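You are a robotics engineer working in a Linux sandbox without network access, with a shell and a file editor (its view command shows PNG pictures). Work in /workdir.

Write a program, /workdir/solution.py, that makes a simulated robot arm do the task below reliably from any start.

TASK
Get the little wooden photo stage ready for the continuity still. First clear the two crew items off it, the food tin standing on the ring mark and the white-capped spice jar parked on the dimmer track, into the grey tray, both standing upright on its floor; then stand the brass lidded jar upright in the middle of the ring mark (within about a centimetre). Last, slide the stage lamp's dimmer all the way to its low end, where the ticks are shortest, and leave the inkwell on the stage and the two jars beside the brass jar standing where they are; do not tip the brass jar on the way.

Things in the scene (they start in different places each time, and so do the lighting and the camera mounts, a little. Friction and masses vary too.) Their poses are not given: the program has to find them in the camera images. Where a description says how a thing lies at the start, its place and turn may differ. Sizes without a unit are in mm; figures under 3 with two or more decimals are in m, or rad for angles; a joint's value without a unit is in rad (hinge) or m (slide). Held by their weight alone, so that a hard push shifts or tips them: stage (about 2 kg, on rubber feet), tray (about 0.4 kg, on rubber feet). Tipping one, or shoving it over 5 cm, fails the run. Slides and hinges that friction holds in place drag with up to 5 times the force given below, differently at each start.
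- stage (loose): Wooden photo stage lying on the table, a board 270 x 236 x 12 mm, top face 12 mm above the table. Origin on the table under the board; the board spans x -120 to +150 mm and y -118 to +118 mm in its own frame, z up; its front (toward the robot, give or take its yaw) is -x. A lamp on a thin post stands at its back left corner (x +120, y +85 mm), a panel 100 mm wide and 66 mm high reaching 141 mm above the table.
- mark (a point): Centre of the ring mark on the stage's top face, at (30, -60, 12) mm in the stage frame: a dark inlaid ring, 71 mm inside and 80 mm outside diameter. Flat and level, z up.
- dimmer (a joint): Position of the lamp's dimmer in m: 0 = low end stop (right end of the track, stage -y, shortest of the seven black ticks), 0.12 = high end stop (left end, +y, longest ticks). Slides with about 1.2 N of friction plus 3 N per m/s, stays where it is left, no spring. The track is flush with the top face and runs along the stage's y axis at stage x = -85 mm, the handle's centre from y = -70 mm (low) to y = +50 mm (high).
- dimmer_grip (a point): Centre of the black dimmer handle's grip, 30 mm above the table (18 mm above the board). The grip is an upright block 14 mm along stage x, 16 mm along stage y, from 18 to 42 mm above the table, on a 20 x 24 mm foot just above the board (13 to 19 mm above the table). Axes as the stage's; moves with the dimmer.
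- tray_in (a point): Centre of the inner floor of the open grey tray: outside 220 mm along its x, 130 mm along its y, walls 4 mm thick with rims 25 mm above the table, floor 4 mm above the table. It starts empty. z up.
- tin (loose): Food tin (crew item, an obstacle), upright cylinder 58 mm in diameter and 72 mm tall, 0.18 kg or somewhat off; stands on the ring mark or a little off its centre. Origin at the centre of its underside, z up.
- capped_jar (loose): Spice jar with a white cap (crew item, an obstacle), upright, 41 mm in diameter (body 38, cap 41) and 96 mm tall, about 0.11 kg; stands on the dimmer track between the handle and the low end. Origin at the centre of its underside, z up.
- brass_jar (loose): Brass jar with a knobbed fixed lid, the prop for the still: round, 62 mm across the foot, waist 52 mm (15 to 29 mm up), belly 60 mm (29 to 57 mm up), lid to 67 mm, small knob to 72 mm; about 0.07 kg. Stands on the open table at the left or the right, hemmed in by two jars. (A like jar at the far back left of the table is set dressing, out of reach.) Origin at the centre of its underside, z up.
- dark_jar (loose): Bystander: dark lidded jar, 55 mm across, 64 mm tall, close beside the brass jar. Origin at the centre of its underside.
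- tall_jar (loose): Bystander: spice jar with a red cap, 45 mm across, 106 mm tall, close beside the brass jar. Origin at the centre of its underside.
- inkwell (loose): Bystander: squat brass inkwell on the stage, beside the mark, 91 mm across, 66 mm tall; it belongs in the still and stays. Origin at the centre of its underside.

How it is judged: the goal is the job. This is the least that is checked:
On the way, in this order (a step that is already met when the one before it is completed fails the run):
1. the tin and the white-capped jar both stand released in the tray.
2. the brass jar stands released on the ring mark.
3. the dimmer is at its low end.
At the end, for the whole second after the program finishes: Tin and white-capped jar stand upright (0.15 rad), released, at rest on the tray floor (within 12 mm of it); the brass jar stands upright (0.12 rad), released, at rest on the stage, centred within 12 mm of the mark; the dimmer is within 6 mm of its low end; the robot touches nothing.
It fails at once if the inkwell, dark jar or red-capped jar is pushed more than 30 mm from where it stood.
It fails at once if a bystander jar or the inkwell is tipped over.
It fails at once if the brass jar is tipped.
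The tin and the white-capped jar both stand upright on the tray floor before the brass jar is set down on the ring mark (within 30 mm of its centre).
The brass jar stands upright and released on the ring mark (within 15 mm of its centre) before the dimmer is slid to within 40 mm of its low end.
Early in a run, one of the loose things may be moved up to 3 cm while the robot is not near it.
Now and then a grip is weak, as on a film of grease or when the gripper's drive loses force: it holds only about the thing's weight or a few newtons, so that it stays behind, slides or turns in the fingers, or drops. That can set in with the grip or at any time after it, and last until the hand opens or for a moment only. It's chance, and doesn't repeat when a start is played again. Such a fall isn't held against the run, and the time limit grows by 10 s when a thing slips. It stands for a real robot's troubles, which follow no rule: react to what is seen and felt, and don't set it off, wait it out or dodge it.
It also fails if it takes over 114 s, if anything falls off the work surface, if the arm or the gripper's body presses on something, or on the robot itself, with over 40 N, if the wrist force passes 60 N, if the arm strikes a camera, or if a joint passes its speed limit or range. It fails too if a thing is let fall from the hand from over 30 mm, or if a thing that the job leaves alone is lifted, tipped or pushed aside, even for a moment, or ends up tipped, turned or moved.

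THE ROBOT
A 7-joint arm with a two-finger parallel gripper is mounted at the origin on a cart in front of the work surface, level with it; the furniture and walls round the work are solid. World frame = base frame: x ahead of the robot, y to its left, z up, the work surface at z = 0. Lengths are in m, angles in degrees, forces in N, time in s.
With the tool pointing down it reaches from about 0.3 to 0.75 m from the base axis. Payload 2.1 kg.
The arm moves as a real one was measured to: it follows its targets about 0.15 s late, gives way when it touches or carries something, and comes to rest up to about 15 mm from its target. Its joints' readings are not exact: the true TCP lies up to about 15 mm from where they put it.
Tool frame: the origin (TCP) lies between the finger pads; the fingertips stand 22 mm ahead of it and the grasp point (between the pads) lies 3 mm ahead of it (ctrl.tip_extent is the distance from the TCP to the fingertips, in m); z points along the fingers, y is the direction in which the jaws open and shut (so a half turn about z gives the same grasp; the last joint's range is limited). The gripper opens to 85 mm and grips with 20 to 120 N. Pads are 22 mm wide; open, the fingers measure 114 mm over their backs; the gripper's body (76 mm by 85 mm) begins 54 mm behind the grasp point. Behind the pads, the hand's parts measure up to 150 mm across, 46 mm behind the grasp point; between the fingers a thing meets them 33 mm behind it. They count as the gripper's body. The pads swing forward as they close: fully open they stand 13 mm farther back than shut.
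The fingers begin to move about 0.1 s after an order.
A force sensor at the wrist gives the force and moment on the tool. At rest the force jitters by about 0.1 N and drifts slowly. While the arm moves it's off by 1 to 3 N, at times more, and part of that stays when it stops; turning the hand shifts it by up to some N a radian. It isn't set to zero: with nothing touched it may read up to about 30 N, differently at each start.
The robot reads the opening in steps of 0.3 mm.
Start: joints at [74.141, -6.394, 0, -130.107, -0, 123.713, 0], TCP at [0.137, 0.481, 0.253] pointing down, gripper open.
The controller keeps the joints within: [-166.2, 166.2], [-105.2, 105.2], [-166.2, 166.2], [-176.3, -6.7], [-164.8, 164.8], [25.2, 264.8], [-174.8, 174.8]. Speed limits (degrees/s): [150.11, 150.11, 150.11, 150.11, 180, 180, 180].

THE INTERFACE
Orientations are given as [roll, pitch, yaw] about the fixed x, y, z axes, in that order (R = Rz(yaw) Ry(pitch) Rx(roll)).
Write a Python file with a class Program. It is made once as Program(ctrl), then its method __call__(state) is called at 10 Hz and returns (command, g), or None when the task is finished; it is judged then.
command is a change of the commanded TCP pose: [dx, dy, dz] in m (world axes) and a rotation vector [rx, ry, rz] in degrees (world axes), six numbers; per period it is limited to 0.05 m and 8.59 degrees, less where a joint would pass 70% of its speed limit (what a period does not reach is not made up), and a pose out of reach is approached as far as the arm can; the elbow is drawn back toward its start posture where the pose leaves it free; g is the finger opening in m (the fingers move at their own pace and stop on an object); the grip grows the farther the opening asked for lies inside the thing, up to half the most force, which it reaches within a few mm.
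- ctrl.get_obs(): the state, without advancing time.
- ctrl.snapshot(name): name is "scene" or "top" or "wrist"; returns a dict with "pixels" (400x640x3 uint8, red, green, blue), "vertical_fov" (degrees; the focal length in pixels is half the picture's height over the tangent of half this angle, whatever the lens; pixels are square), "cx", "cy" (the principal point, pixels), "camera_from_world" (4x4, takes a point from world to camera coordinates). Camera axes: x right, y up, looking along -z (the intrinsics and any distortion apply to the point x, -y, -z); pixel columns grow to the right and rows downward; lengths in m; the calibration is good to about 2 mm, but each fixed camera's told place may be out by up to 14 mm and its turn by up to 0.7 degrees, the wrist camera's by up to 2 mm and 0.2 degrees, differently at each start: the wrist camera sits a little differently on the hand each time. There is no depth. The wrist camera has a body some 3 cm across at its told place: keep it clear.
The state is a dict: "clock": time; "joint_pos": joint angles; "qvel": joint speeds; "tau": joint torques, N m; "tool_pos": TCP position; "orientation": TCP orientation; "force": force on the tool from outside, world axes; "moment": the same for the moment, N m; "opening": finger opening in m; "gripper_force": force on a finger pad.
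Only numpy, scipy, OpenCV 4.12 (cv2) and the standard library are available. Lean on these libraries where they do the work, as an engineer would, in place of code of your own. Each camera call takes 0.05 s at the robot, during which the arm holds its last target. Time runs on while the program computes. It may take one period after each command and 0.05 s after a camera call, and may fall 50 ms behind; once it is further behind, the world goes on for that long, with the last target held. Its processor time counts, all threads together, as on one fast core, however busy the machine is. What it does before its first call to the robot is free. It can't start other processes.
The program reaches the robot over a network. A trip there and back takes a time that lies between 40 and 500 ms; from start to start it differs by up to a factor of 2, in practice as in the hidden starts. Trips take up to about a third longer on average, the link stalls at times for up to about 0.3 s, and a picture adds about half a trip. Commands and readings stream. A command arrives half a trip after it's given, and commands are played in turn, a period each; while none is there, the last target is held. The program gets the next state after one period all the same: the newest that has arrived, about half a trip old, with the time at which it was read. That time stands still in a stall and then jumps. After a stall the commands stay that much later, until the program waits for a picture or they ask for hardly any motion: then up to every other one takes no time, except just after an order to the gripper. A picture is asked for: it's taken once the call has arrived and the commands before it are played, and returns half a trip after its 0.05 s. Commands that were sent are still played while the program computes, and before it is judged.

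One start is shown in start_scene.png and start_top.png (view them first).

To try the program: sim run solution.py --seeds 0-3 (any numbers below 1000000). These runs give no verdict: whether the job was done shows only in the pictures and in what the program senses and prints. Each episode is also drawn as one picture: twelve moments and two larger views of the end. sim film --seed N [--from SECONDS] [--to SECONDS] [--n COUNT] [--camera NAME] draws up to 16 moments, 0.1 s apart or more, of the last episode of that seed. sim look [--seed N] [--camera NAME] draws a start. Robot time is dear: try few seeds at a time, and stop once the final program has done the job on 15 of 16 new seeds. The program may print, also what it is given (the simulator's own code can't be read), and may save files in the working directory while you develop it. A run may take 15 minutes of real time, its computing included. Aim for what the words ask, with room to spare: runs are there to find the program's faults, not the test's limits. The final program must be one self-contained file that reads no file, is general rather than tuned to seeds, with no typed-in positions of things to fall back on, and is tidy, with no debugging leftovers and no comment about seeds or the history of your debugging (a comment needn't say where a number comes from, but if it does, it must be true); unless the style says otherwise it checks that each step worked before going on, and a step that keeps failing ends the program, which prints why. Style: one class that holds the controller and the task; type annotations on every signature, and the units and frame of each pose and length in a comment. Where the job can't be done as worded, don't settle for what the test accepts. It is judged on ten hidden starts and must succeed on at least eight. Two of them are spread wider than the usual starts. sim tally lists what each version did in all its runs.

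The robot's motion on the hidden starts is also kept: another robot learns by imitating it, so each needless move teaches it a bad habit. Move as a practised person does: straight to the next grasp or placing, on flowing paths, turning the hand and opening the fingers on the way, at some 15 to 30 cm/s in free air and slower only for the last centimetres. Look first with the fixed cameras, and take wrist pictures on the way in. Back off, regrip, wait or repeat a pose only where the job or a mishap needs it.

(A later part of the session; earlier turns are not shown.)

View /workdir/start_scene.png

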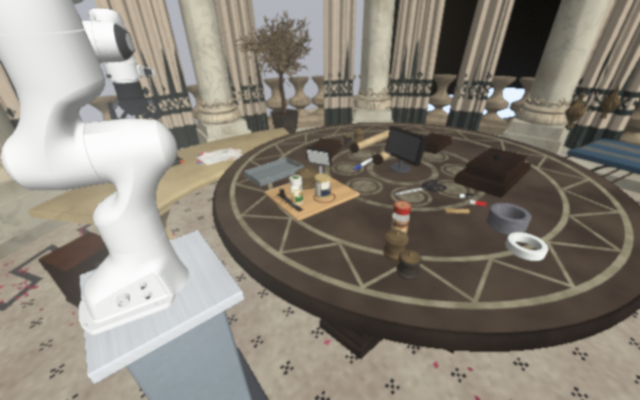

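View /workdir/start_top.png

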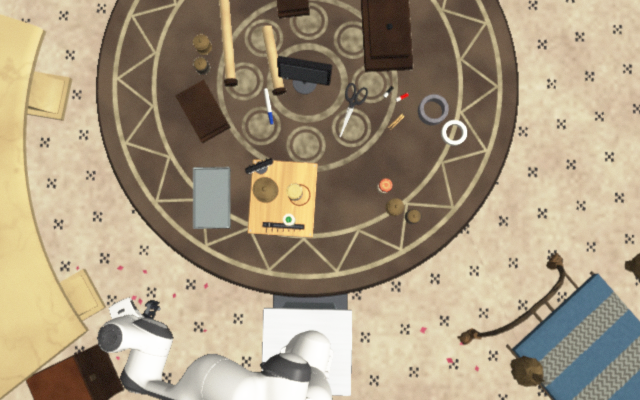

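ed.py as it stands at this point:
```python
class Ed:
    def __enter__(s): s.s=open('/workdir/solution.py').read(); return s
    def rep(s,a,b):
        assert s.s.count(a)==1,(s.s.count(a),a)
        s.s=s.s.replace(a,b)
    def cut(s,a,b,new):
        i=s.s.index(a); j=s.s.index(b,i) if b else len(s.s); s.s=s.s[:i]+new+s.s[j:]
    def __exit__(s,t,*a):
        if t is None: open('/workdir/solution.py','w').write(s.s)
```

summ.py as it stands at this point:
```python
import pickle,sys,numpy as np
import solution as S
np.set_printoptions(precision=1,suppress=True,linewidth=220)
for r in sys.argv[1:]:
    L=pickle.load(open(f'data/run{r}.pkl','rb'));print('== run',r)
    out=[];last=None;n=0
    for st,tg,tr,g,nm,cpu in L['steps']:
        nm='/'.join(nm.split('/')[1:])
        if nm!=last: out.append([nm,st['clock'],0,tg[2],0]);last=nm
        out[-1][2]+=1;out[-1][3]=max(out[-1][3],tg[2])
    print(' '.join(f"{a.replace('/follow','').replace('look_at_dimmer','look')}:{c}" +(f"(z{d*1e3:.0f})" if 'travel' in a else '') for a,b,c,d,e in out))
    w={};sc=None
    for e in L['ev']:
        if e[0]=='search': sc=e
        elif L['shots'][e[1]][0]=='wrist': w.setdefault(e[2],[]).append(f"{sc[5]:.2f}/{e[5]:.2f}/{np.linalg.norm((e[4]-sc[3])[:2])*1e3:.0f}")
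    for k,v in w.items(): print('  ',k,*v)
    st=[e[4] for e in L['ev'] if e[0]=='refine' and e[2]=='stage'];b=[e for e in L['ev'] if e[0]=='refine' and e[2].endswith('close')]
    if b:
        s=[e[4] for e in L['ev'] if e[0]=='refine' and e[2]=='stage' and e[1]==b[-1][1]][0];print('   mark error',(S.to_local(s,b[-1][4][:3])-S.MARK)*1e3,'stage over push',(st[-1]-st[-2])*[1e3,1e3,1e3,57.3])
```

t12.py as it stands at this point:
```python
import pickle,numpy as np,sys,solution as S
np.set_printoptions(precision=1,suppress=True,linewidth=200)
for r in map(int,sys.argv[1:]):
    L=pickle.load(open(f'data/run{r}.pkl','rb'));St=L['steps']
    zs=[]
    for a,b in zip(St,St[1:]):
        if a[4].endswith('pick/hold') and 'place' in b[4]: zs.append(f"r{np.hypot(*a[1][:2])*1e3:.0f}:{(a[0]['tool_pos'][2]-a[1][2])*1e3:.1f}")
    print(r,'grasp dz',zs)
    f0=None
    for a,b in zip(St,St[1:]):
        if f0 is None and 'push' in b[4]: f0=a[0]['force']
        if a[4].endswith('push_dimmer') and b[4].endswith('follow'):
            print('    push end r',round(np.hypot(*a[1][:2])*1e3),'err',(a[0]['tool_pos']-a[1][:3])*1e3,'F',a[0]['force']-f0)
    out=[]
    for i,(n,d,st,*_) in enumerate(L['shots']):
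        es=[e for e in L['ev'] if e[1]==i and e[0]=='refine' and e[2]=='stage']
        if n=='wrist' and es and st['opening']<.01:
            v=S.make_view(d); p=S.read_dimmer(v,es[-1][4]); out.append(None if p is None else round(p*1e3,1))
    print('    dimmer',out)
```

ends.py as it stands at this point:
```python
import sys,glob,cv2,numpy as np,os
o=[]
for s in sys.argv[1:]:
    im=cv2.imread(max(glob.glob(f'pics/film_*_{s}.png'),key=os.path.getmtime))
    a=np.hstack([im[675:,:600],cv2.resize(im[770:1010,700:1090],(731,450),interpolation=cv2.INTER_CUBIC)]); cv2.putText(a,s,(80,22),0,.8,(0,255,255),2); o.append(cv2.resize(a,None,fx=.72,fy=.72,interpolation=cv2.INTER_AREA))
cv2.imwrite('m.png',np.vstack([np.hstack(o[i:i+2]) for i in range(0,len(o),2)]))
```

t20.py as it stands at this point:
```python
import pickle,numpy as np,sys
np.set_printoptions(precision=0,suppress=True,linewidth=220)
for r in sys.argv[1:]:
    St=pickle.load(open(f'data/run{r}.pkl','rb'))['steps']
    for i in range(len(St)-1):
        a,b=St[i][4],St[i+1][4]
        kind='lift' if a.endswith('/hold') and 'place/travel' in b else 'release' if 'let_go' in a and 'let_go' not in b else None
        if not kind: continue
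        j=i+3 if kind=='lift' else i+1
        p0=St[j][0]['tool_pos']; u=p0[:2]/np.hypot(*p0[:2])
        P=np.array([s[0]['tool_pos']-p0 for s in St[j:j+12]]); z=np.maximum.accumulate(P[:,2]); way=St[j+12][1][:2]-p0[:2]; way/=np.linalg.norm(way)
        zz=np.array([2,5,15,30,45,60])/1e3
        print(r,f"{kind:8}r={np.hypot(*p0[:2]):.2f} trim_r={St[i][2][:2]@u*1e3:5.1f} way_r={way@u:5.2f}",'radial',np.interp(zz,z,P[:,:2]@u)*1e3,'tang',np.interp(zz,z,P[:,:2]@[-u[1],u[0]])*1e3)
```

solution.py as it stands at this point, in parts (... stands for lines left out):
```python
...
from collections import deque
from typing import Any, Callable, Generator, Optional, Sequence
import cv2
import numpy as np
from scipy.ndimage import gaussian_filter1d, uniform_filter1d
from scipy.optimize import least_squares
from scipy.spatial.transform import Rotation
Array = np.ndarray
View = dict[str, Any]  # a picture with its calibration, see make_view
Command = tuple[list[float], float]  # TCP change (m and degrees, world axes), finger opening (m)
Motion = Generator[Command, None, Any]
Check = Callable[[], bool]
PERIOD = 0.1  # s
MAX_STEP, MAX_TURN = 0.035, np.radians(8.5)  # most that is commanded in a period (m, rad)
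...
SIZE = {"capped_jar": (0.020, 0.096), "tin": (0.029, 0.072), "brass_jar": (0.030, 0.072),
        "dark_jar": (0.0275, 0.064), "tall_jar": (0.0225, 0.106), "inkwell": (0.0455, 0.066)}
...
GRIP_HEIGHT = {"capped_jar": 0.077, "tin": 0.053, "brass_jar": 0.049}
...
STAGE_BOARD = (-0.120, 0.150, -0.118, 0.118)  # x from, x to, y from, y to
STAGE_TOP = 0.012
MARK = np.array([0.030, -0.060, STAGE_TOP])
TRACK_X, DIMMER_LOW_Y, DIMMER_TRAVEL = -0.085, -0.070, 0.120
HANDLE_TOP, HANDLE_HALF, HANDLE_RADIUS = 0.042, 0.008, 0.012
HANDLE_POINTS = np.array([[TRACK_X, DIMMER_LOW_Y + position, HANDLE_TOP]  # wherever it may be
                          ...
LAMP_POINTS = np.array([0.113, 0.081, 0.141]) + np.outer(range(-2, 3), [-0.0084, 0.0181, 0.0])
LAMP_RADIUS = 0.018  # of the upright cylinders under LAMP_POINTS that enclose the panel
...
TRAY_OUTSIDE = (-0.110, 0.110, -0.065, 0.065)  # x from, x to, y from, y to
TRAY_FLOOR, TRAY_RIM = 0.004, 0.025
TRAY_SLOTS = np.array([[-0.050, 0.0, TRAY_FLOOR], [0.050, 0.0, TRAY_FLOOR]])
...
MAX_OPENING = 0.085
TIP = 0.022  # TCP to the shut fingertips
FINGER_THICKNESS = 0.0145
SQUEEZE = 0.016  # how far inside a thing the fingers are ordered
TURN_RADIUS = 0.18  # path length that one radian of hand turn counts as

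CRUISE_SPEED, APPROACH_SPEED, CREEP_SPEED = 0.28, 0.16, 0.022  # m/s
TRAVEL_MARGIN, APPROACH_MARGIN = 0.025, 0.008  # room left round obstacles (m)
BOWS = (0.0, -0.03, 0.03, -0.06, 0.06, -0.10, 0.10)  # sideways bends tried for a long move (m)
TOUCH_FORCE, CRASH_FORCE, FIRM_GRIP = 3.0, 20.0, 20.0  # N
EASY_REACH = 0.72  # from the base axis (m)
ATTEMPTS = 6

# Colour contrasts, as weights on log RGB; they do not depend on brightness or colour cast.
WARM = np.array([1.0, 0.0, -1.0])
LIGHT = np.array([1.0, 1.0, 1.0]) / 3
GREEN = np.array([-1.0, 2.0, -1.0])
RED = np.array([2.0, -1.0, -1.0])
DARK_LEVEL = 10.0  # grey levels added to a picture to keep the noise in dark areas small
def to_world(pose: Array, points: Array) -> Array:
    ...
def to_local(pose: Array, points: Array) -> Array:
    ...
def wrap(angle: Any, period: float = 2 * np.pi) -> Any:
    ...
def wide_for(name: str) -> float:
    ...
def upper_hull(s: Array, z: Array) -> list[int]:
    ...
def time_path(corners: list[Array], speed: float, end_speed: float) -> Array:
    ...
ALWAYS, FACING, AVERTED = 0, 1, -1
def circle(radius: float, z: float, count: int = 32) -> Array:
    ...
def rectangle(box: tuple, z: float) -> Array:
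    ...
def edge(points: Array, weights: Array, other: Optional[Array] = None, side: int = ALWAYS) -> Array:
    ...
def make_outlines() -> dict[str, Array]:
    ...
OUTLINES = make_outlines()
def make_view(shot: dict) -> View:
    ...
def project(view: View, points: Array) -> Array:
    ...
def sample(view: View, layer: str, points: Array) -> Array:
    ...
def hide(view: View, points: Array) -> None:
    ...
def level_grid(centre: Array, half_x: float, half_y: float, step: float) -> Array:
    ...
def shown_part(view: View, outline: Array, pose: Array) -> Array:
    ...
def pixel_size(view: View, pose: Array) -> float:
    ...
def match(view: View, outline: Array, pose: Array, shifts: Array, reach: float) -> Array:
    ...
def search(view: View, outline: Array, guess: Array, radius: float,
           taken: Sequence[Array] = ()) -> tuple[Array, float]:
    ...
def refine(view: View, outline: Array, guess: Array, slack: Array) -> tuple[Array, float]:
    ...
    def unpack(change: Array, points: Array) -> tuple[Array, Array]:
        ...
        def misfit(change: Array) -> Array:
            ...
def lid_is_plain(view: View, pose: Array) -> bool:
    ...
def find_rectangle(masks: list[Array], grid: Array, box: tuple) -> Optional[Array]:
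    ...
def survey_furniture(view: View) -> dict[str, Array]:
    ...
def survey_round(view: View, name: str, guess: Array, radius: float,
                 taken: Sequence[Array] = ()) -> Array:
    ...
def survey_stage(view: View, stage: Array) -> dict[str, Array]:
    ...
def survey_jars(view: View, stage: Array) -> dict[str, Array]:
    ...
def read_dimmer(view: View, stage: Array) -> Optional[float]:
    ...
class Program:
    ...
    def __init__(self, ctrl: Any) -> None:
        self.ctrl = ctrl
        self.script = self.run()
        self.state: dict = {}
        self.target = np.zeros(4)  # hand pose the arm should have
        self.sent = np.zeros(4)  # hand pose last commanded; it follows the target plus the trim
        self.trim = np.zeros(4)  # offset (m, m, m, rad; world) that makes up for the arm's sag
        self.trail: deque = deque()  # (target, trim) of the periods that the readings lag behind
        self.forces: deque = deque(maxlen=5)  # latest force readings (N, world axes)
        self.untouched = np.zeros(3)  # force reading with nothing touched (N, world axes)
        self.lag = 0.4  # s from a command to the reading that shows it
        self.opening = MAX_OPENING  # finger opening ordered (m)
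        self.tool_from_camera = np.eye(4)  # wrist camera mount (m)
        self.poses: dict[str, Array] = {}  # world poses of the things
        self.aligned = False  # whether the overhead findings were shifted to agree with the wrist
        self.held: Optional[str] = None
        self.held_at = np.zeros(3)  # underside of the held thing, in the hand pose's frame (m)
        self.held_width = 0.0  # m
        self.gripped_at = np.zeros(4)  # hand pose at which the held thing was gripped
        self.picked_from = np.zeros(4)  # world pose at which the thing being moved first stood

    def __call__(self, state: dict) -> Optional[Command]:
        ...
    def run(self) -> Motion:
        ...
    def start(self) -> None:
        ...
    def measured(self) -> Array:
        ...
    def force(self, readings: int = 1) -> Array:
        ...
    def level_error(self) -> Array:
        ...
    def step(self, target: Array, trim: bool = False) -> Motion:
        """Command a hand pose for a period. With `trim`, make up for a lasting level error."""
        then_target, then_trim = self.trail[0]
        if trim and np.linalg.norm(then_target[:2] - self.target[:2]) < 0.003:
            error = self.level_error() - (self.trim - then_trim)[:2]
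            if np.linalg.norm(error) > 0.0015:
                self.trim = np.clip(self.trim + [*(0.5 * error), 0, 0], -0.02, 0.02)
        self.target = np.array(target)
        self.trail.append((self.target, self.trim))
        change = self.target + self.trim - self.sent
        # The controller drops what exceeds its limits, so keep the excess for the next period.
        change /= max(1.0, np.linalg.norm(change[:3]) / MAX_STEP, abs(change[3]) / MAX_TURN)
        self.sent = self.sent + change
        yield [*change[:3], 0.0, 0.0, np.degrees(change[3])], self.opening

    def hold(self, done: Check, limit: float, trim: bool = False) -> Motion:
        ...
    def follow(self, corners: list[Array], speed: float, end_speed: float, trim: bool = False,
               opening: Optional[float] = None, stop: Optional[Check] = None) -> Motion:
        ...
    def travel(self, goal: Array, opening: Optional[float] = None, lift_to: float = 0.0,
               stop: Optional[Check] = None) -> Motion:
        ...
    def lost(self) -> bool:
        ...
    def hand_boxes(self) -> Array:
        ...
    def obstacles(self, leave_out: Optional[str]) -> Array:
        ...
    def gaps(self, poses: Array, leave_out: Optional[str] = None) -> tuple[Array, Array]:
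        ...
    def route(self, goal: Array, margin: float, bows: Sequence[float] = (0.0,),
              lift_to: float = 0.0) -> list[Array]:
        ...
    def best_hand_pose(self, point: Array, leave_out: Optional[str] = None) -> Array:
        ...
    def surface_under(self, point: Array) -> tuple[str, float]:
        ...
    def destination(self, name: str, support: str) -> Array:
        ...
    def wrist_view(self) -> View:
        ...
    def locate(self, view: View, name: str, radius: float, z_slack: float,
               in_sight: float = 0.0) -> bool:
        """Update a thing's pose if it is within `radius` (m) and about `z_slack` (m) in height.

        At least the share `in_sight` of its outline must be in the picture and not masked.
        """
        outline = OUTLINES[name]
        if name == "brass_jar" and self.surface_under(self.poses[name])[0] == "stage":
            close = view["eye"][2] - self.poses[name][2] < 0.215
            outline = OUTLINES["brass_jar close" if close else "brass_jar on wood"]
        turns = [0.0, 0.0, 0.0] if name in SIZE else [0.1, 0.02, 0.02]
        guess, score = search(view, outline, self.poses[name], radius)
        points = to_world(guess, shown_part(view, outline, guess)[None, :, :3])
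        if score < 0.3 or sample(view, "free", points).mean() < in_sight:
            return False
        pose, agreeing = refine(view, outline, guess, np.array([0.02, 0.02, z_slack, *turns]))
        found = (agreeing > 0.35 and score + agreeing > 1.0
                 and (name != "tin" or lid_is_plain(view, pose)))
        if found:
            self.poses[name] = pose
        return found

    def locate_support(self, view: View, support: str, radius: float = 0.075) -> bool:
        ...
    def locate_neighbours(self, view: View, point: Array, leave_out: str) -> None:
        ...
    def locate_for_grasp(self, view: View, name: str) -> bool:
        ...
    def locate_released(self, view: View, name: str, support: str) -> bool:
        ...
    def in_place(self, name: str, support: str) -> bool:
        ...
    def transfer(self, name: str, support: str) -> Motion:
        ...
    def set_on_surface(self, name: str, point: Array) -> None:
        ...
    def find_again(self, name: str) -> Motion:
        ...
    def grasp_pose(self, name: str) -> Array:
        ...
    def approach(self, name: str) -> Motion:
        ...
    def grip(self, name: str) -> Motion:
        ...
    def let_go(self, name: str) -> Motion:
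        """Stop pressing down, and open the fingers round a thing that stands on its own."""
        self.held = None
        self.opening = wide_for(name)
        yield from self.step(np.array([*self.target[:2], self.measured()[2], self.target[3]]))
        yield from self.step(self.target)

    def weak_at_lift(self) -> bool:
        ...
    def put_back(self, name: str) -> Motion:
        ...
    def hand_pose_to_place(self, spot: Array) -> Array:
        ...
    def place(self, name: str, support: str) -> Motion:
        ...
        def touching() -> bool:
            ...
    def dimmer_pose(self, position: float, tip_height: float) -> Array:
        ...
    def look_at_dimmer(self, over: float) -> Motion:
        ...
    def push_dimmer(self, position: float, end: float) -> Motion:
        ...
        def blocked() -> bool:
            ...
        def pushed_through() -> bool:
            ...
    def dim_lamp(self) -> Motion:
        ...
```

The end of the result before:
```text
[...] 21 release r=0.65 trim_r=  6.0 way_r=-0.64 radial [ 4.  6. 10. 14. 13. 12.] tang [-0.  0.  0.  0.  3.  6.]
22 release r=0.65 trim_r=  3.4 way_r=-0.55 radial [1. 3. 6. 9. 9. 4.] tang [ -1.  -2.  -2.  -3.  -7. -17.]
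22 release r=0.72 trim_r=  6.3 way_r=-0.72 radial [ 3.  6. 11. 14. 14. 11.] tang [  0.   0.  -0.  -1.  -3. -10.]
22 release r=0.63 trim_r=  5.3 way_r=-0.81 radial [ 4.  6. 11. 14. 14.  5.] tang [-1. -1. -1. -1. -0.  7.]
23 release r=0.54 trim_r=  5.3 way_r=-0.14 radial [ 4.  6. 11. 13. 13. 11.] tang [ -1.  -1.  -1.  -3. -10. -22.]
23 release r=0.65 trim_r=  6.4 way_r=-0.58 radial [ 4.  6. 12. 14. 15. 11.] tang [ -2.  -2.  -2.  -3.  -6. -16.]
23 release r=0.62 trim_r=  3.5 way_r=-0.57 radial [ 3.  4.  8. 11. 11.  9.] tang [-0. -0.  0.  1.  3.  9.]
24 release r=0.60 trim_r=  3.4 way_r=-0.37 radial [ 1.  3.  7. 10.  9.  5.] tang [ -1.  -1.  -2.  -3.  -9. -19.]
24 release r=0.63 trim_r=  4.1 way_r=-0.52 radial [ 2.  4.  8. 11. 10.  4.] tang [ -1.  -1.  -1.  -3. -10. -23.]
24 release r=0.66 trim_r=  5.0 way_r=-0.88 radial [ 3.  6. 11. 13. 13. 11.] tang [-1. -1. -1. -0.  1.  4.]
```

```bash
cd /workdir && python3 - <<'E'
from ed import Ed
with Ed() as e:
    e.rep('''        self.target = np.array(target)
        self.trail.append((self.target, self.trim))
        change = self.target + self.trim - self.sent
''','''        self.risen = float(np.clip(self.risen + target[2] - self.target[2], 0.0, SWING_RISE))
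        self.target = np.array(target)
        self.trail.append((self.target, self.trim))
        outward = self.target * [1, 1, 0, 0] / np.linalg.norm(self.target[:2])
        change = self.target + self.trim - SWING * self.risen / SWING_RISE * outward - self.sent
''')
    e.rep('''EASY_REACH = 0.72''','''# When the hand turns from sinking to rising, the joints' friction swings it away from the base by
# SWING over the first SWING_RISE of the way up (m). The commands lean inward to keep it straight.
SWING, SWING_RISE = 0.013, 0.032
EASY_REACH = 0.72''')
    e.rep('''        self.trail: deque''','''        self.risen = 0.0  # m since the hand last sank, counted up to SWING_RISE
        self.trail: deque''')
    e.rep("# hand pose last commanded; it follows the target plus the trim","# hand pose last commanded: the target with its corrections")
    e.rep("if score < 0.3 or sample(view","if score < 0.22 or sample(view")
E
cat solution.py devtail.py > dev.py; sim run dev.py --seeds 400,301 | grep -v drawn; python3 t20.py 25 26; python3 summ.py 25 26; python3 t12.py 25 26; sim tally | tail -2
```

```text
seed 400: ran (38.42 s, 0.09 s of it while the program computed)
  peaks (forces smoothed over 0.04 s; joint_speed as a share of its limit): {'wrist_N': 10.63, 'joint_speed': 0.4}
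  printed:
    The dimmer is seen 0.5 mm from its low end.
    Done at 37.0 s.
    log 26 lag 0.48
seed 301: ran (35.28 s, 0.09 s of it while the program computed)
  peaks (forces smoothed over 0.04 s; joint_speed as a share of its limit): {'wrist_N': 9.17, 'joint_speed': 0.31}
  printed:
    The dimmer is seen 0.5 mm from its low end.
    Done at 33.9 s.
    log 25 lag 0.41
2 run
25 lift    r=0.56 trim_r=  4.2 way_r=-0.36 radial [ 1.  2.  4.  4.  2. -5.] tang [ 1.  1.  1.  4.  8. 20.]
25 release r=0.60 trim_r=  3.4 way_r=-0.37 radial [-0.  0.  2.  2. -0. -7.] tang [ -1.  -1.  -2.  -3.  -8. -19.]
25 lift    r=0.68 trim_r=  7.4 way_r=-0.50 radial [1. 2. 5. 6. 4. 1.] tang [0. 0. 1. 2. 4. 8.]
25 release r=0.63 trim_r=  2.6 way_r=-0.52 radial [ -0.   0.   1.   1.  -2. -12.] tang [ -1.  -1.  -1.  -3.  -9. -25.]
25 lift    r=0.65 trim_r=  6.9 way_r=-0.17 radial [1. 2. 5. 7. 7. 6.] tang [0. 0. 0. 0. 2. 5.]
25 release r=0.66 trim_r=  6.8 way_r=-0.88 radial [1. 2. 5. 6. 5. 0.] tang [-0. -0. -0.  0.  1.  4.]
26 lift    r=0.57 trim_r=  3.8 way_r=-0.34 radial [ 1.  2.  5.  5.  2. -3.] tang [  0.   0.  -0.  -2.  -7. -18.]
26 release r=0.54 trim_r=  3.9 way_r= 0.00 radial [-0.  1.  3.  3.  3.  1.] tang [ 1.  1.  1.  5. 10. 22.]
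26 lift    r=0.69 trim_r=  7.9 way_r=-0.43 radial [ 1.  2.  4.  5.  4. -5.] tang [ -0.  -0.  -1.  -3.  -8. -25.]
26 release r=0.63 trim_r=  6.4 way_r=-0.69 radial [ 1.  2.  4.  4.  2. -5.] tang [-0. -0. -0.  2.  6. 14.]
26 lift    r=0.56 trim_r=  6.9 way_r=-0.19 radial [1. 2. 5. 6. 6. 5.] tang [ 1.  1.  1. -0. -2. -5.]
26 release r=0.69 trim_r=  6.3 way_r=-0.61 radial [1. 2. 4. 6. 4. 1.] tang [0. 0. 0. 1. 4. 9.]
== run 25
approach/travel:34(z251) grip:11 grip/hold:7 place/travel:23(z158) place:9 place:7 place/let_go:2 approach/travel:23(z158) grip:11 grip/hold:5 place/travel:20(z160) place:9 place:7 place/let_go:2 approach/travel:27(z146) grip:12 grip/hold:5 place/travel:18(z136) place:9 place:7 place/let_go:2 look/travel:17(z133) push_dimmer:19 push_dimmer:5 push_dimmer:9 :1
   stage 0.80/0.87/12 0.83/0.79/4 0.86/0.91/1 0.75/0.77/2 0.87/0.95/7 0.80/0.97/4
   capped_jar 0.97/1.00/1 0.97/1.00/2 1.00/0.96/3
   dark_jar 0.78/1.00/4 0.82/1.00/4
   tray 1.00/1.00/10 1.00/1.00/3
   tin 0.71/0.70/4 1.00/1.00/1
   inkwell 0.63/0.62/2 0.69/0.59/1
   brass_jar 0.77/0.97/3
   tall_jar 0.75/1.00/5
   brass_jar close 0.41/0.92/1
   mark error [0.5 0.1 0.6] stage over push [-3.6 -1.2 -1.4 -0.2]
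== run 26
approach/travel:29(z251) grip:11 grip/hold:7 place/travel:22(z161) place:10 place:7 place/let_go:2 approach/travel:24(z162) grip:11 grip/hold:6 place/travel:22(z134) place:9 place:7 place/let_go:2 approach/travel:33(z150) grip:12 grip/hold:8 place/travel:25(z137) place:9 place:9 place/let_go:2 look/travel:16(z134) push_dimmer:19 push_dimmer:9 push_dimmer:9 :1
   stage 0.75/0.83/13 0.72/0.80/3 0.88/0.85/2 0.82/0.79/2 0.94/0.92/6 0.98/0.96/4
   capped_jar 1.00/1.00/3 0.99/0.95/3 1.00/1.00/2
   tray 1.00/1.00/33 0.97/1.00/3
   tin 0.69/0.75/4 0.76/0.90/3
   brass_jar 0.93/1.00/11
   dark_jar 0.98/1.00/4
   tall_jar 1.00/1.00/2
   brass_jar close 0.30/0.81/4
   mark error [-2.6  1.1 -1.3] stage over push [-3.5  0.7 -2.2 -0.2]
25 grasp dz []
    push end r 550 err [2.7 3.5 0.5] F [-1.2  2.7  1.8]
    dimmer [102.5, 0.5]
26 grasp dz []
    push end r 576 err [ 6.8 12.3 -0.8] F [-3.2  5.9  3.6]
    dimmer [106.5, 0.5]
version 16, dev.py: 2 runs, on seeds 301,400; peak wrist force 11 N, highest fall 0 mm, largest shift of a thing to be left alone 0 mm
The program as it stands hasn't run.
```

```bash
cd /workdir && python3 - <<'E'
import pickle,numpy as np
for r in [4,6,7,8,9,13,14,15,16,18,19,20,21,22,23,25,26]:
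    L=pickle.load(open(f'data/run{r}.pkl','rb')); p=[s[3] for s in L['shots'] if s[4]=='brass_jar'][0]
    u=p['brass_jar'][:2]/np.hypot(*p['brass_jar'][:2])
    print(r,[(round((np.linalg.norm(d:=(p[k]-p['brass_jar'])[:2])-R-.031)*1e3),round(float(d@u/np.linalg.norm(d)),1)) for k,R in(('dark_jar',.0275),('tall_jar',.0225))],end='; ')
E
python3 - <<'E'
from ed import Ed
with Ed() as e:
    e.cut("# When the hand turns from sinking","EASY_REACH = 0.72",'''# When the hand turns from sinking to rising, the joints' friction swings it away from the base.
# To keep it straight, the commands lean inward by SWING over the first SWING_RISE upward (m).
SWING, SWING_RISE = 0.017, 0.030
''')
E
cat solution.py devtail.py > dev.py; sim run dev.py --seeds 210,211 | grep -v drawn; python3 t20.py 27 28; python3 summ.py 27 28; python3 t12.py 27 28; sim tally | tail -2
```

```text
4 [(22, -0.7), (30, 0.1)]; 6 [(15, -0.6), (29, 1.0)]; 7 [(14, 1.0), (36, -0.8)]; 8 [(17, -1.0), (29, 1.0)]; 9 [(17, -0.9), (29, 1.0)]; 13 [(12, 0.5), (32, 0.0)]; 14 [(13, 0.9), (35, -1.0)]; 15 [(21, -1.0), (28, 1.0)]; 16 [(14, 0.2), (33, -0.7)]; 18 [(15, -0.9), (27, 1.0)]; 19 [(19, -1.0), (27, 0.8)]; 20 [(14, 1.0), (31, -0.7)]; 21 [(18, -0.7), (27, 0.3)]; 22 [(20, -0.7), (24, 0.4)]; 23 [(12, 1.0), (30, -0.9)]; 25 [(20, -1.0), (26, 0.8)]; 26 [(11, 1.0), (30, -0.9)]; seed 210: ran (37.36 s, 0.13 s of it while the program computed)
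  peaks (forces smoothed over 0.04 s; joint_speed as a share of its limit): {'wrist_N': 13.83, 'joint_speed': 0.3}
  printed:
    The dimmer is seen 0.5 mm from its low end.
    Done at 36.0 s.
    log 27 lag 0.43
seed 211: ran (38.82 s, 0.2 s of it while the program computed)
  peaks (forces smoothed over 0.04 s; joint_speed as a share of its limit): {'wrist_N': 9.36, 'joint_speed': 0.42}
  printed:
    The dimmer is seen 0.5 mm from its low end.
    Done at 37.4 s.
    log 28 lag 0.54
2 run
27 lift    r=0.62 trim_r=  2.8 way_r=-0.69 radial [  1.   1.   2.   0.  -3. -14.] tang [ 0.  0.  0.  2.  6. 16.]
27 release r=0.48 trim_r=  4.5 way_r= 0.23 radial [-1. -0. -0. -0. -1. -1.] tang [ -0.  -1.  -1.  -3.  -9. -19.]
27 lift    r=0.72 trim_r=  8.8 way_r=-0.66 radial [1. 2. 3. 4. 4. 0.] tang [-0. -0. -0.  1.  2.  7.]
27 release r=0.55 trim_r=  2.4 way_r=-0.59 radial [ -5.  -5.  -5.  -5.  -8. -16.] tang [ -1.  -1.  -1.  -3.  -8. -21.]
27 lift    r=0.55 trim_r=  7.1 way_r=-0.02 radial [1. 1. 2. 2. 2. 1.] tang [-0. -1. -1.  0.  2.  6.]
27 release r=0.72 trim_r=  7.0 way_r=-0.67 radial [1. 1. 2. 4. 3. 0.] tang [1. 1. 1. 1. 3. 6.]
28 lift    r=0.55 trim_r=  6.6 way_r=-0.16 radial [ 1.  2.  2.  1. -0. -4.] tang [  0.   0.  -0.  -2.  -7. -19.]
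28 release r=0.56 trim_r=  2.8 way_r= 0.03 radial [-3. -3. -3. -3. -4. -5.] tang [ 1.  1.  2.  4.  9. 20.]
28 lift    r=0.63 trim_r=  8.0 way_r=-0.12 radial [ 1.  1.  2.  2.  1. -2.] tang [  0.   0.  -0.  -2.  -7. -17.]
28 release r=0.64 trim_r=  5.8 way_r=-0.71 radial [ -1.  -1.  -1.  -0.  -3. -10.] tang [-0. -0. -0. -0.  1.  9.]
28 lift    r=0.48 trim_r=  6.9 way_r=-0.02 radial [ 1.  1.  0. -0. -0. -0.] tang [ 0.  0.  0. -1. -4. -6.]
28 release r=0.63 trim_r=  4.2 way_r=-0.83 radial [-3. -3. -3. -2. -4. -7.] tang [-0. -1. -0.  0.  2.  4.]
== run 27
approach/travel:30(z251) grip:11 grip/hold:6 place/travel:20(z159) place:10 place:7 place/let_go:2 approach/travel:25(z160) grip:11 grip/hold:6 place/travel:22(z160) place:9 place:9 place/let_go:2 approach/travel:31(z148) grip:12 grip/hold:6 place/travel:25(z136) place:9 place:8 place/let_go:2 look/travel:17(z134) push_dimmer:19 push_dimmer:8 push_dimmer:9 :1
   stage 0.88/0.87/23 0.86/0.87/4 0.84/0.90/1 0.71/0.76/1 1.00/0.95/7 1.00/0.92/4
   capped_jar 1.00/1.00/3 0.99/0.97/1
   tin 0.78/0.68/2 0.83/0.82/2 0.90/0.80/2
   tray 0.97/1.00/28 0.97/1.00/4
   inkwell 0.76/0.72/4
   brass_jar 0.98/1.00/3
   dark_jar 1.00/1.00/3
   brass_jar close 0.54/0.91/1
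   mark error [ 1.3 -1.6  0.7] stage over push [-4.1 -0.2 -1.5 -0.2]
== run 28
approach/travel:32(z251) grip:11 grip/hold:10 place/travel:17(z156) place:9 place:8 place/let_go:2 approach/travel:17(z156) grip:11 grip/hold:7 place/travel:16(z131) place:9 place:9 place/let_go:2 approach/travel:31(z144) grip:12 grip/hold:10 place/travel:24(z155) place:9 place:8 place/let_go:2 look/travel:17(z138) push_dimmer:20 push_dimmer:9 push_dimmer:9 :1
   stage 0.77/0.82/14 0.75/0.83/2 0.96/0.86/2 0.83/0.83/2 0.94/0.87/6 1.00/0.92/3
   capped_jar 1.00/1.00/0 1.00/0.90/2 0.99/1.00/1
   tin 0.76/0.74/4 0.74/0.78/1 0.93/0.89/3
   tray 1.00/1.00/19 1.00/1.00/3
   inkwell 0.64/0.43/3
   brass_jar 0.81/1.00/9
   dark_jar 0.89/1.00/1
   brass_jar close 0.50/0.88/2
   mark error [ 2.7 -0.3  4.3] stage over push [-3.2 -0.3 -2.   0. ]
27 grasp dz []
    push end r 606 err [ 1.7 10.1  1.6] F [-3.6  3.2  4.7]
    dimmer [98.0, 0.5]
28 grasp dz []
    push end r 521 err [-2.7 12.5  2.4] F [-4.8  3.1  2.2]
    dimmer [118.0, 0.5]
version 17, dev.py: 2 runs, on seeds 210-211; peak wrist force 14 N, highest fall 0 mm, largest shift of a thing to be left alone 0 mm
The program as it stands hasn't run.
```

```bash
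cd /workdir && python3 - <<'E'
from ed import Ed
with Ed() as e:
    e.rep('''        yield from self.step(np.array([*self.target[:2], self.measured()[2], self.target[3]]))
        yield from self.step(self.target)
''','''        self.target = np.array([*self.target[:2], self.measured()[2], self.target[3]])
        for _ in range(2):
            yield from self.step(self.target)
''')
E
awk 'length>100' solution.py; python3 - <<'E'
import ast,re
s=open('/workdir/solution.py').read();t=ast.parse(s)
for n in ast.walk(t):
    if isinstance(n,ast.FunctionDef):
        if n.returns is None or any(a.annotation is None and a.arg!='self' for a in n.args.args): print('annot',n.name)
        if not n.name.startswith('__') and len(re.findall(r'\b'+n.name+r'\b',s))<2: print('unused',n.name)
for c in set(re.findall(r'\b[A-Z][A-Z_]{2,}\b',s)):
    if len(re.findall(r'\b'+c+r'\b',s))<2: print('once',c)
E
sed -n '/---- planning/,/def dimmer_pose/p' solution.py
```

```text
once MORPH_OPEN
once INTER_LINEAR
once CHAIN_APPROX_SIMPLE
once RETR_EXTERNAL
once RGB
once MORPH_ELLIPSE
    # ----------------------------------------------------------------------------------- planning

    def hand_boxes(self) -> Array:
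        """Boxes round hand and load: x, y, half x, half y, underside z (m, hand pose's frame)."""
        gap = (self.held_width if self.held else self.opening) / 2
        camera = self.tool_from_camera[:3, 3] * [1, -1, -1]
        boxes = [[0, gap + 0.007, 0.012, 0.008, -TIP], [0, -gap - 0.007, 0.012, 0.008, -TIP],
                 [0, 0, 0.020, max(0.05, gap + 0.025), 0.012], [0, 0, 0.020, 0.075, 0.035],
                 [0, 0, 0.040, 0.044, 0.048], [camera[0], 0, 0.030, 0.060, camera[2] - 0.025]]
        if self.held:
            radius = SIZE[self.held][0]
            boxes.append([*self.held_at[:2], 0.9 * radius, 0.9 * radius, self.held_at[2]])
        return np.array(boxes)

    def obstacles(self, leave_out: Optional[str]) -> Array:
        """Upright cylinders round what stands about: x, y, top z, radius (m, world)."""
        stage = self.poses["stage"]
        rows = [[*self.poses[name][:2], self.poses[name][2] + height, radius]
                for name, (radius, height) in SIZE.items() if name not in (leave_out, self.held)]
        rows += [[*point, LAMP_RADIUS] for point in to_world(stage, LAMP_POINTS)]
        rows += [[*point, HANDLE_RADIUS] for point in to_world(stage, HANDLE_POINTS)]
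        return np.array(rows)

    def gaps(self, poses: Array, leave_out: Optional[str] = None) -> tuple[Array, Array]:
        """Level gaps (m; hand pose, hand box, obstacle) and the TCP z (m) that clears each pair."""
        boxes, obstacles = self.hand_boxes()[:, None], self.obstacles(leave_out)
        spots = np.array([to_local(pose, obstacles[:, :3])[:, :2] for pose in poses])
        outside = np.abs(spots[:, None] - boxes[..., :2]) - boxes[..., 2:4]
        level = np.linalg.norm(np.maximum(outside, 0), axis=-1) - obstacles[:, 3]
        return level, obstacles[:, 2] - boxes[..., 4]

    def route(self, goal: Array, margin: float, bows: Sequence[float] = (0.0,),
              lift_to: float = 0.0) -> list[Array]:
        """Hand poses to `goal`, or to a spot above it, that leave `margin` (m) round obstacles.

        The path starts no lower than `lift_to` (m, world z), is otherwise lifted only over
        obstacles, and is bent sideways by whichever of `bows` (m) gives the shortest and lowest.
        """
        s = np.linspace(0, 1, 25)
        way = goal - self.target
        sideways = np.array([-way[1], way[0], 0, 0]) / max(np.linalg.norm(way[:2]), 0.3)
        over_rim = self.poses["stage"][2] + TRAY_RIM - self.hand_boxes()[:, 4].min()
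        options = []
        for bow in bows:
            line = self.target + np.outer(s, way) + np.outer(np.sin(np.pi * s), bow * sideways)
            level, heights = self.gaps(line)
            z = np.where(level < margin, np.maximum(heights, over_rim), over_rim).max(axis=(1, 2))
            z += margin
            z[0], z[-1] = max(z[0], self.target[2], lift_to), max(z[-1], goal[2])
            hull = upper_hull(s, z)
            line[:, 2] = np.interp(s, s[hull], z[hull])
            length = np.linalg.norm(np.diff([self.target, *line], axis=0)[:, :3], axis=1).sum()
            reach = np.linalg.norm(line[1:-1, :2], axis=1)
            strain = max(0.32 - reach.min(), reach.max() - EASY_REACH, 0.0)
            options.append((length + z.max() + 3 * strain, line))
        return list(min(options, key=lambda option: option[0])[1])

    def best_hand_pose(self, point: Array, leave_out: Optional[str] = None) -> Array:
        """Hand pose with the TCP at `point` (m, world) with room to spare for little turning."""
        ahead = np.arctan2(point[1], point[0])
        yaws = np.append(ahead + np.radians(np.arange(-110, 111, 5)), self.target[3])
        poses = np.column_stack([np.tile(point, (len(yaws), 1)), yaws])
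        level, heights = self.gaps(poses, leave_out)
        room = np.maximum(level, point[2] - heights).min(axis=1)
        crowding = np.sum(np.maximum(0.035 - room, 0) ** 2, axis=1)
        # Turning is nearly free on a long way, but once above the thing it spoils the measurement.
        turn_cost = 0.5 if np.linalg.norm(point[:2] - self.target[:2]) > 0.08 else 2.5
        costs = (6000 * crowding + turn_cost * np.abs(yaws - self.target[3])
                 + 0.4 * (yaws - ahead) ** 2)
        return poses[np.argmin(costs)]

    def surface_under(self, point: Array) -> tuple[str, float]:
        """What a thing at `point` (m, world) stands on, and the z of that surface (m, world)."""
        for name, box, top in (("stage", STAGE_BOARD, STAGE_TOP),
                               ("tray", TRAY_OUTSIDE, TRAY_FLOOR)):
            x, y, _ = to_local(self.poses[name], np.array([*point[:2], 0.0]))
            if box[0] < x < box[1] and box[2] < y < box[3]:
                return name, self.poses[name][2] + top
        return "table", self.poses["stage"][2]

    def destination(self, name: str, support: str) -> Array:
        """Where the underside of a thing should come to stand (m, world)."""
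        if support == "stage":
            return to_world(self.poses["stage"], MARK)
        tray = self.poses["tray"]
        slots = to_world(tray, TRAY_SLOTS)
        too_far = np.clip(np.linalg.norm(slots[:, :2], axis=1).max() - EASY_REACH, 0.0, 0.02)
        slots[:, :2] -= too_far * tray[:2] / np.linalg.norm(tray[:2])
        other = self.poses["tin" if name == "capped_jar" else "capped_jar"]
        merit = np.linalg.norm(slots[:, :2] - other[:2], axis=1)
        if self.surface_under(other)[0] != "tray":
            # From the slot nearer the robot the wrist camera sees the tray's end.
            merit -= 1.5 * np.linalg.norm(slots[:, :2], axis=1)
        return slots[np.argmax(merit)]

    # ------------------------------------------------------------------------------------ looking

    def wrist_view(self) -> View:
        """A wrist picture with the fingers and what they hold masked."""
        shot = self.ctrl.snapshot("wrist")
        self.state = self.ctrl.get_obs()
        view = make_view(shot)
        tool = np.linalg.inv(self.tool_from_camera @ shot["camera_from_world"])
        view["focus"] = np.array([*tool[:3, 3], np.arctan2(tool[1, 0], tool[0, 0])])
        if self.held:
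            radius, height = SIZE[self.held]
            body = np.vstack([circle(radius + 0.003, z)[:, :3] for z in (-0.004, height)])
            hide(view, to_world(view["focus"], body + self.held_at))
        gap = self.state["opening"] / 2
        tip = TIP - 0.013 * (2 * gap / MAX_OPENING) ** 2.5
        # Convex parts of one half of the gripper, as corners (half x, y, z) in the tool frame (m).
        parts = ([(0.011, gap - 0.001, tip + 0.001), (0.011, gap + 0.009, tip + 0.001),
                  (0.012, gap - 0.001, tip - 0.040), (0.012, gap + 0.014, tip - 0.040)],
                 [(0.016, gap, tip - 0.043), (0.016, gap + 0.027, tip - 0.043),
                  (0.020, 0.010, -0.068), (0.020, 0.062, -0.068)],
                 [(0.022, 0.0, -0.061), (0.022, 0.025, -0.061), (0.0, 0.0, -0.080)])
        for part in parts:
            for side in (-1, 1):
                corners = np.array([[x * k, y * side, z] for x, y, z in part for k in (-1, 1)])
                hide(view, corners @ tool[:3, :3].T + tool[:3, 3])
        return view

    def locate(self, view: View, name: str, radius: float, z_slack: float,
               in_sight: float = 0.0) -> bool:
        """Update a thing's pose if it is within `radius` (m) and about `z_slack` (m) in height.

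        At least the share `in_sight` of its outline must be in the picture and not masked.
        """
        outline = OUTLINES[name]
        if name == "brass_jar" and self.surface_under(self.poses[name])[0] == "stage":
            close = view["eye"][2] - self.poses[name][2] < 0.215
            outline = OUTLINES["brass_jar close" if close else "brass_jar on wood"]
        turns = [0.0, 0.0, 0.0] if name in SIZE else [0.1, 0.02, 0.02]
        guess, score = search(view, outline, self.poses[name], radius)
        points = to_world(guess, shown_part(view, outline, guess)[None, :, :3])
        if score < 0.22 or sample(view, "free", points).mean() < in_sight:
            return False
        pose, agreeing = refine(view, outline, guess, np.array([0.02, 0.02, z_slack, *turns]))
        found = (agreeing > 0.35 and score + agreeing > 1.0
                 and (name != "tin" or lid_is_plain(view, pose)))
        if found:
            self.poses[name] = pose
        return found

    def locate_support(self, view: View, support: str, radius: float = 0.075) -> bool:
        """Update the stage's or the tray's pose, and shift what stands on it along with it."""
        riders = [name for name in SIZE if self.surface_under(self.poses[name])[0] == support]
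        before = self.poses[support]
        # Once loaded, the tray has been measured, and its ends may now be out of sight.
        radii = (0.007, radius) if riders and support == "tray" else (radius,)
        if not any(self.locate(view, support, within, 0.008) for within in radii):
            return False
        after = self.poses[support]
        for name in riders:
            self.poses[name][:3] = to_world(after, to_local(before, self.poses[name][:3]))
        if not self.aligned:
            self.aligned = True
            for name in set(self.poses) - {support, *riders}:
                self.poses[name][:3] += (after - before)[:3]
        return True

    def locate_neighbours(self, view: View, point: Array, leave_out: str) -> None:
        """Update the poses of the round things in plain sight near `point` (m, world)."""
        for name in SIZE:
            if name != leave_out and np.linalg.norm(self.poses[name][:2] - point[:2]) < 0.17:
                self.locate(view, name, 0.036, 0.0, 0.7)

    def locate_for_grasp(self, view: View, name: str) -> bool:
        """Update the pose of the thing to be picked and of what stands round it."""
        support = self.surface_under(self.poses[name])[0]
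        on_support = support != "table" and self.locate_support(view, support)
        before = {key: pose.copy() for key, pose in self.poses.items()}
        if not self.locate(view, name, 0.06, 0.001 if on_support else 0.005, 0.45):
            return False
        if name == "brass_jar" and support == "table":
            # A neighbour that is out of sight is taken to be off by as much as one that is seen.
            shift, unseen = self.poses[name] - before[name], []
            for other in ("dark_jar", "tall_jar"):
                self.poses[other] = before[other] + shift
                if self.locate(view, other, 0.04, 0.0, 0.4):
                    shift = self.poses[other] - before[other]
                else:
                    unseen.append(other)
            self.poses.update({other: before[other] + shift for other in unseen})
        else:
            self.locate_neighbours(view, self.poses[name], name)
        return True

    def locate_released(self, view: View, name: str, support: str) -> bool:
        """Update the pose of the thing just let go, if it is seen standing."""
        if support == "stage":
            self.locate_support(view, support, 0.012)
        self.poses[name][2] = self.surface_under(self.poses[name])[1]
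        return self.locate(view, name, 0.025, 0.003)

    def in_place(self, name: str, support: str) -> bool:
        """Whether a thing, as last measured, stands on the mark or within the tray's walls."""
        x, y, _ = to_local(self.poses[support], self.poses[name][:3])
        if support == "stage":
            return bool(np.hypot(x - MARK[0], y - MARK[1]) < 0.008)
        if name == "capped_jar" and abs(x) < 0.018:
            return False  # it leaves no room for the tin
        room = SIZE[name][0] + 0.006
        return abs(x) < TRAY_OUTSIDE[1] - room and abs(y) < TRAY_OUTSIDE[3] - room

    # --------------------------------------------------------------------------------------- work

    def transfer(self, name: str, support: str) -> Motion:
        """Move a thing to its place on the tray or the stage, starting over after a mishap."""
        self.picked_from = self.poses[name].copy()
        for _ in range(ATTEMPTS):
            mishap = None
            if not self.held:
                mishap = yield from self.approach(name)
                if mishap is None and self.in_place(name, support):
                    return
                mishap = mishap or (yield from self.grip(name))
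            mishap = mishap or (yield from self.place(name, support))
            if mishap is None:
                return
            if self.lost():
                self.held, mishap = None, "it slipped from the hand"
                if np.linalg.norm((self.measured() - self.gripped_at)[:2]) > 0.06:
                    self.set_on_surface(name, self.measured())
            print(f"Trouble with the {name} at {self.state['clock']:.1f} s: {mishap}.")
        raise RuntimeError(f"the {name} is not on the {support} after {ATTEMPTS} tries: {mishap}")

    def set_on_surface(self, name: str, point: Array) -> None:
        """Take a thing to stand on whatever is under `point` (m, world)."""
        self.poses[name] = np.array([*point[:2], self.surface_under(point)[1], 0.0])

    def find_again(self, name: str) -> Motion:
        """Look from higher up for a thing that is not where it was thought to be."""
        here, origin = self.poses[name][:2], self.picked_from[:2]
        steps = 1 + int(np.linalg.norm(origin - here) / 0.15)
        for spot in np.linspace(here, origin, steps):
            spot = spot * min(1.0, 0.68 / np.linalg.norm(spot))
            yield from self.travel(self.best_hand_pose(np.array([*spot, 0.25])))
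            view = self.wrist_view()
            self.set_on_surface(name, spot)
            taken = [self.poses[other] for other in SIZE if other != name]
            finds = [search(view, OUTLINES[key], self.poses[name], 0.2, taken)
                     for key in (name, f"{name} on wood") if key in OUTLINES]
            for guess, _ in sorted(finds, key=lambda find: -find[1]):
                self.set_on_surface(name, guess)
                if self.locate(view, name, 0.015, 0.002, 0.6):
                    return
        raise RuntimeError(f"the {name} is nowhere to be seen standing")

    def grasp_pose(self, name: str) -> Array:
        """Hand pose in which to grip a thing."""
        return self.best_hand_pose(self.poses[name][:3] + [0, 0, GRIP_HEIGHT[name]], name)

    def approach(self, name: str) -> Motion:
        """Go above a thing and measure it. Returns a mishap or None."""
        look = self.grasp_pose(name)
        look[2] = self.poses[name][2] + SIZE[name][1] + TIP + 0.05
        if not (yield from self.travel(look, wide_for(name))):
            return "the hand met something on the way to it"
        if not self.locate_for_grasp(self.wrist_view(), name):
            yield from self.find_again(name)
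            return "it was not where it was expected"
        return None

    def grip(self, name: str) -> Motion:
        """Come down over a thing and grip it. Returns a mishap or None."""
        radius, height = SIZE[name]
        grasp = self.grasp_pose(name)
        above = grasp + [0, 0, height - GRIP_HEIGHT[name] + TIP + 0.012, 0]
        path = [*self.route(above, APPROACH_MARGIN), grasp]
        if not (yield from self.follow(path, APPROACH_SPEED, 0.03, trim=True)):
            return "the hand met something on the way down"
        yield from self.hold(lambda: np.linalg.norm(self.level_error()) < 0.0045, 1.5, trim=True)
        self.opening = 2 * radius - SQUEEZE
        firm = yield from self.hold(lambda: self.state["gripper_force"] > FIRM_GRIP, 0.8 + self.lag)
        self.held_width = self.state["opening"]
        if not firm or not -0.009 < self.held_width - 2 * radius < 0.004:
            yield from self.let_go(name)
            return "the fingers got no good grip"
        self.held, self.gripped_at = name, self.target
        self.held_at = to_local(self.measured(), self.poses[name][:3]) * [1, 0, 1]
        return None

    def let_go(self, name: str) -> Motion:
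        """Stop pressing down, and open the fingers round a thing that stands on its own."""
        self.held = None
        self.opening = wide_for(name)
        self.target = np.array([*self.target[:2], self.measured()[2], self.target[3]])
        for _ in range(2):
            yield from self.step(self.target)

    def weak_at_lift(self) -> bool:
        """Whether the grip has gone weak while the hand is still about above where it gripped."""
        return (self.state["gripper_force"] < FIRM_GRIP
                and np.linalg.norm((self.target - self.gripped_at)[:2]) < 0.06)

    def put_back(self, name: str) -> Motion:
        """Stand the held thing where it came from, once the readings show that it is still held."""
        if (yield from self.hold(self.lost, self.lag + 0.2)):
            return
        above = np.array([*self.gripped_at[:2], self.target[2], self.gripped_at[3]])
        yield from self.follow([above, self.gripped_at], APPROACH_SPEED, 0.025)
        if not self.lost():
            yield from self.hold(lambda: self.measured()[2] < self.target[2] + 0.004, self.lag)
            yield from self.let_go(name)

    def hand_pose_to_place(self, spot: Array) -> Array:
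        """Hand pose that puts the underside of the held thing at `spot` (m, world)."""
        pose = self.best_hand_pose(spot - [0, 0, self.held_at[2]])
        pose[:3] += spot - to_world(pose, self.held_at)
        return pose

    def place(self, name: str, support: str) -> Motion:
        """Stand the held thing in its place and see that it is there. Returns a mishap or None."""
        look = self.hand_pose_to_place(self.destination(name, support)) + [0, 0, 0.055, 0]
        # Straight up until the fingers are above its top: a thing that stays behind is not tipped.
        clear = self.poses[name][2] + SIZE[name][1] + TIP + 0.028
        if not (yield from self.travel(look, lift_to=clear, stop=self.weak_at_lift)):
            if not self.weak_at_lift():
                return "it met something on the way"
            yield from self.put_back(name)
            return "the grip went weak"
        view = self.wrist_view()
        if not self.locate_support(view, support):
            raise RuntimeError(f"the {support} is not where it was")
        self.locate_neighbours(view, self.destination(name, support), name)
        down = self.hand_pose_to_place(self.destination(name, support))
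        hanging = self.force()[2]

        def touching() -> bool:
            """Whether it bears on something; early, as after a slide, that takes more force."""
            early = self.measured()[2] > down[2] + 0.008
            return self.force()[2] - hanging > TOUCH_FORCE * (2.5 if early else 1.0)

        path = [*self.route(down + [0, 0, 0.03, 0], APPROACH_MARGIN), down + [0, 0, 0.006, 0]]
        yield from self.follow(path, APPROACH_SPEED, 0.025, trim=True, stop=touching)
        if support == "stage":
            yield from self.hold(lambda: np.linalg.norm(self.level_error()) < 0.004, 1.2, trim=True)
        while not touching() and not self.lost() and self.target[2] > down[2] - 0.025:
            yield from self.step(self.target - [0, 0, CREEP_SPEED * PERIOD, 0], trim=True)
        if self.lost():
            return "it slipped from the hand"
        self.poses[name] = np.array([*to_world(self.measured(), self.held_at), 0.0])
        yield from self.let_go(name)
        if not self.locate_released(self.wrist_view(), name, support):
            return "it is not seen standing"
        return None if self.in_place(name, support) else "it stands off its place"

    def dimmer_pose(self, position: float, tip_height: float) -> Array:
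```

```bash
cd /workdir && python3 - <<'E'
from ed import Ed
with Ed() as e:
    e.rep("self.follow([above, self.gripped_at], APPROACH_SPEED, 0.025)","self.follow([above, self.gripped_at], APPROACH_SPEED, 0.025, trim=True)")
    e.rep("(m, world) with room to spare for little turning.","(m, world), weighing clearance against turning.")
E
awk 'length>100' solution.py; sim run solution.py --seeds 500-503 | grep -v drawn; python3 ends.py 500 501 502 503; sim tally | tail -1
```

View /workdir/m.png

```text
seed 500: ran (39.78 s, 0.14 s of it while the program computed)
  peaks (forces smoothed over 0.04 s; joint_speed as a share of its limit): {'wrist_N': 12.97, 'joint_speed': 0.43}
  printed:
    The dimmer is seen 0.5 mm from its low end.
    Done at 38.3 s.
seed 501: ran (39.08 s, 0.14 s of it while the program computed)
  peaks (forces smoothed over 0.04 s; joint_speed as a share of its limit): {'wrist_N': 10.04, 'joint_speed': 0.32}
  printed:
    The dimmer is seen 0.0 mm from its low end.
    Done at 37.7 s.
seed 502: ran (41.05 s, 0.12 s of it while the program computed)
  peaks (forces smoothed over 0.04 s; joint_speed as a share of its limit): {'wrist_N': 11.98, 'joint_speed': 0.39}
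  printed:
    The dimmer is seen 0.5 mm from its low end.
    Done at 39.6 s.
seed 503: ran (38.14 s, 0.14 s of it while the program computed)
  peaks (forces smoothed over 0.04 s; joint_speed as a share of its limit): {'wrist_N': 8.3, 'joint_speed': 0.4}
  printed:
    The dimmer is seen 0.5 mm from its low end.
    Done at 36.8 s.
4 run
version 18, solution.py as it stands: 4 runs, on seeds 500-503; peak wrist force 13 N, highest fall 0 mm, largest shift of a thing to be left alone 0 mm
```

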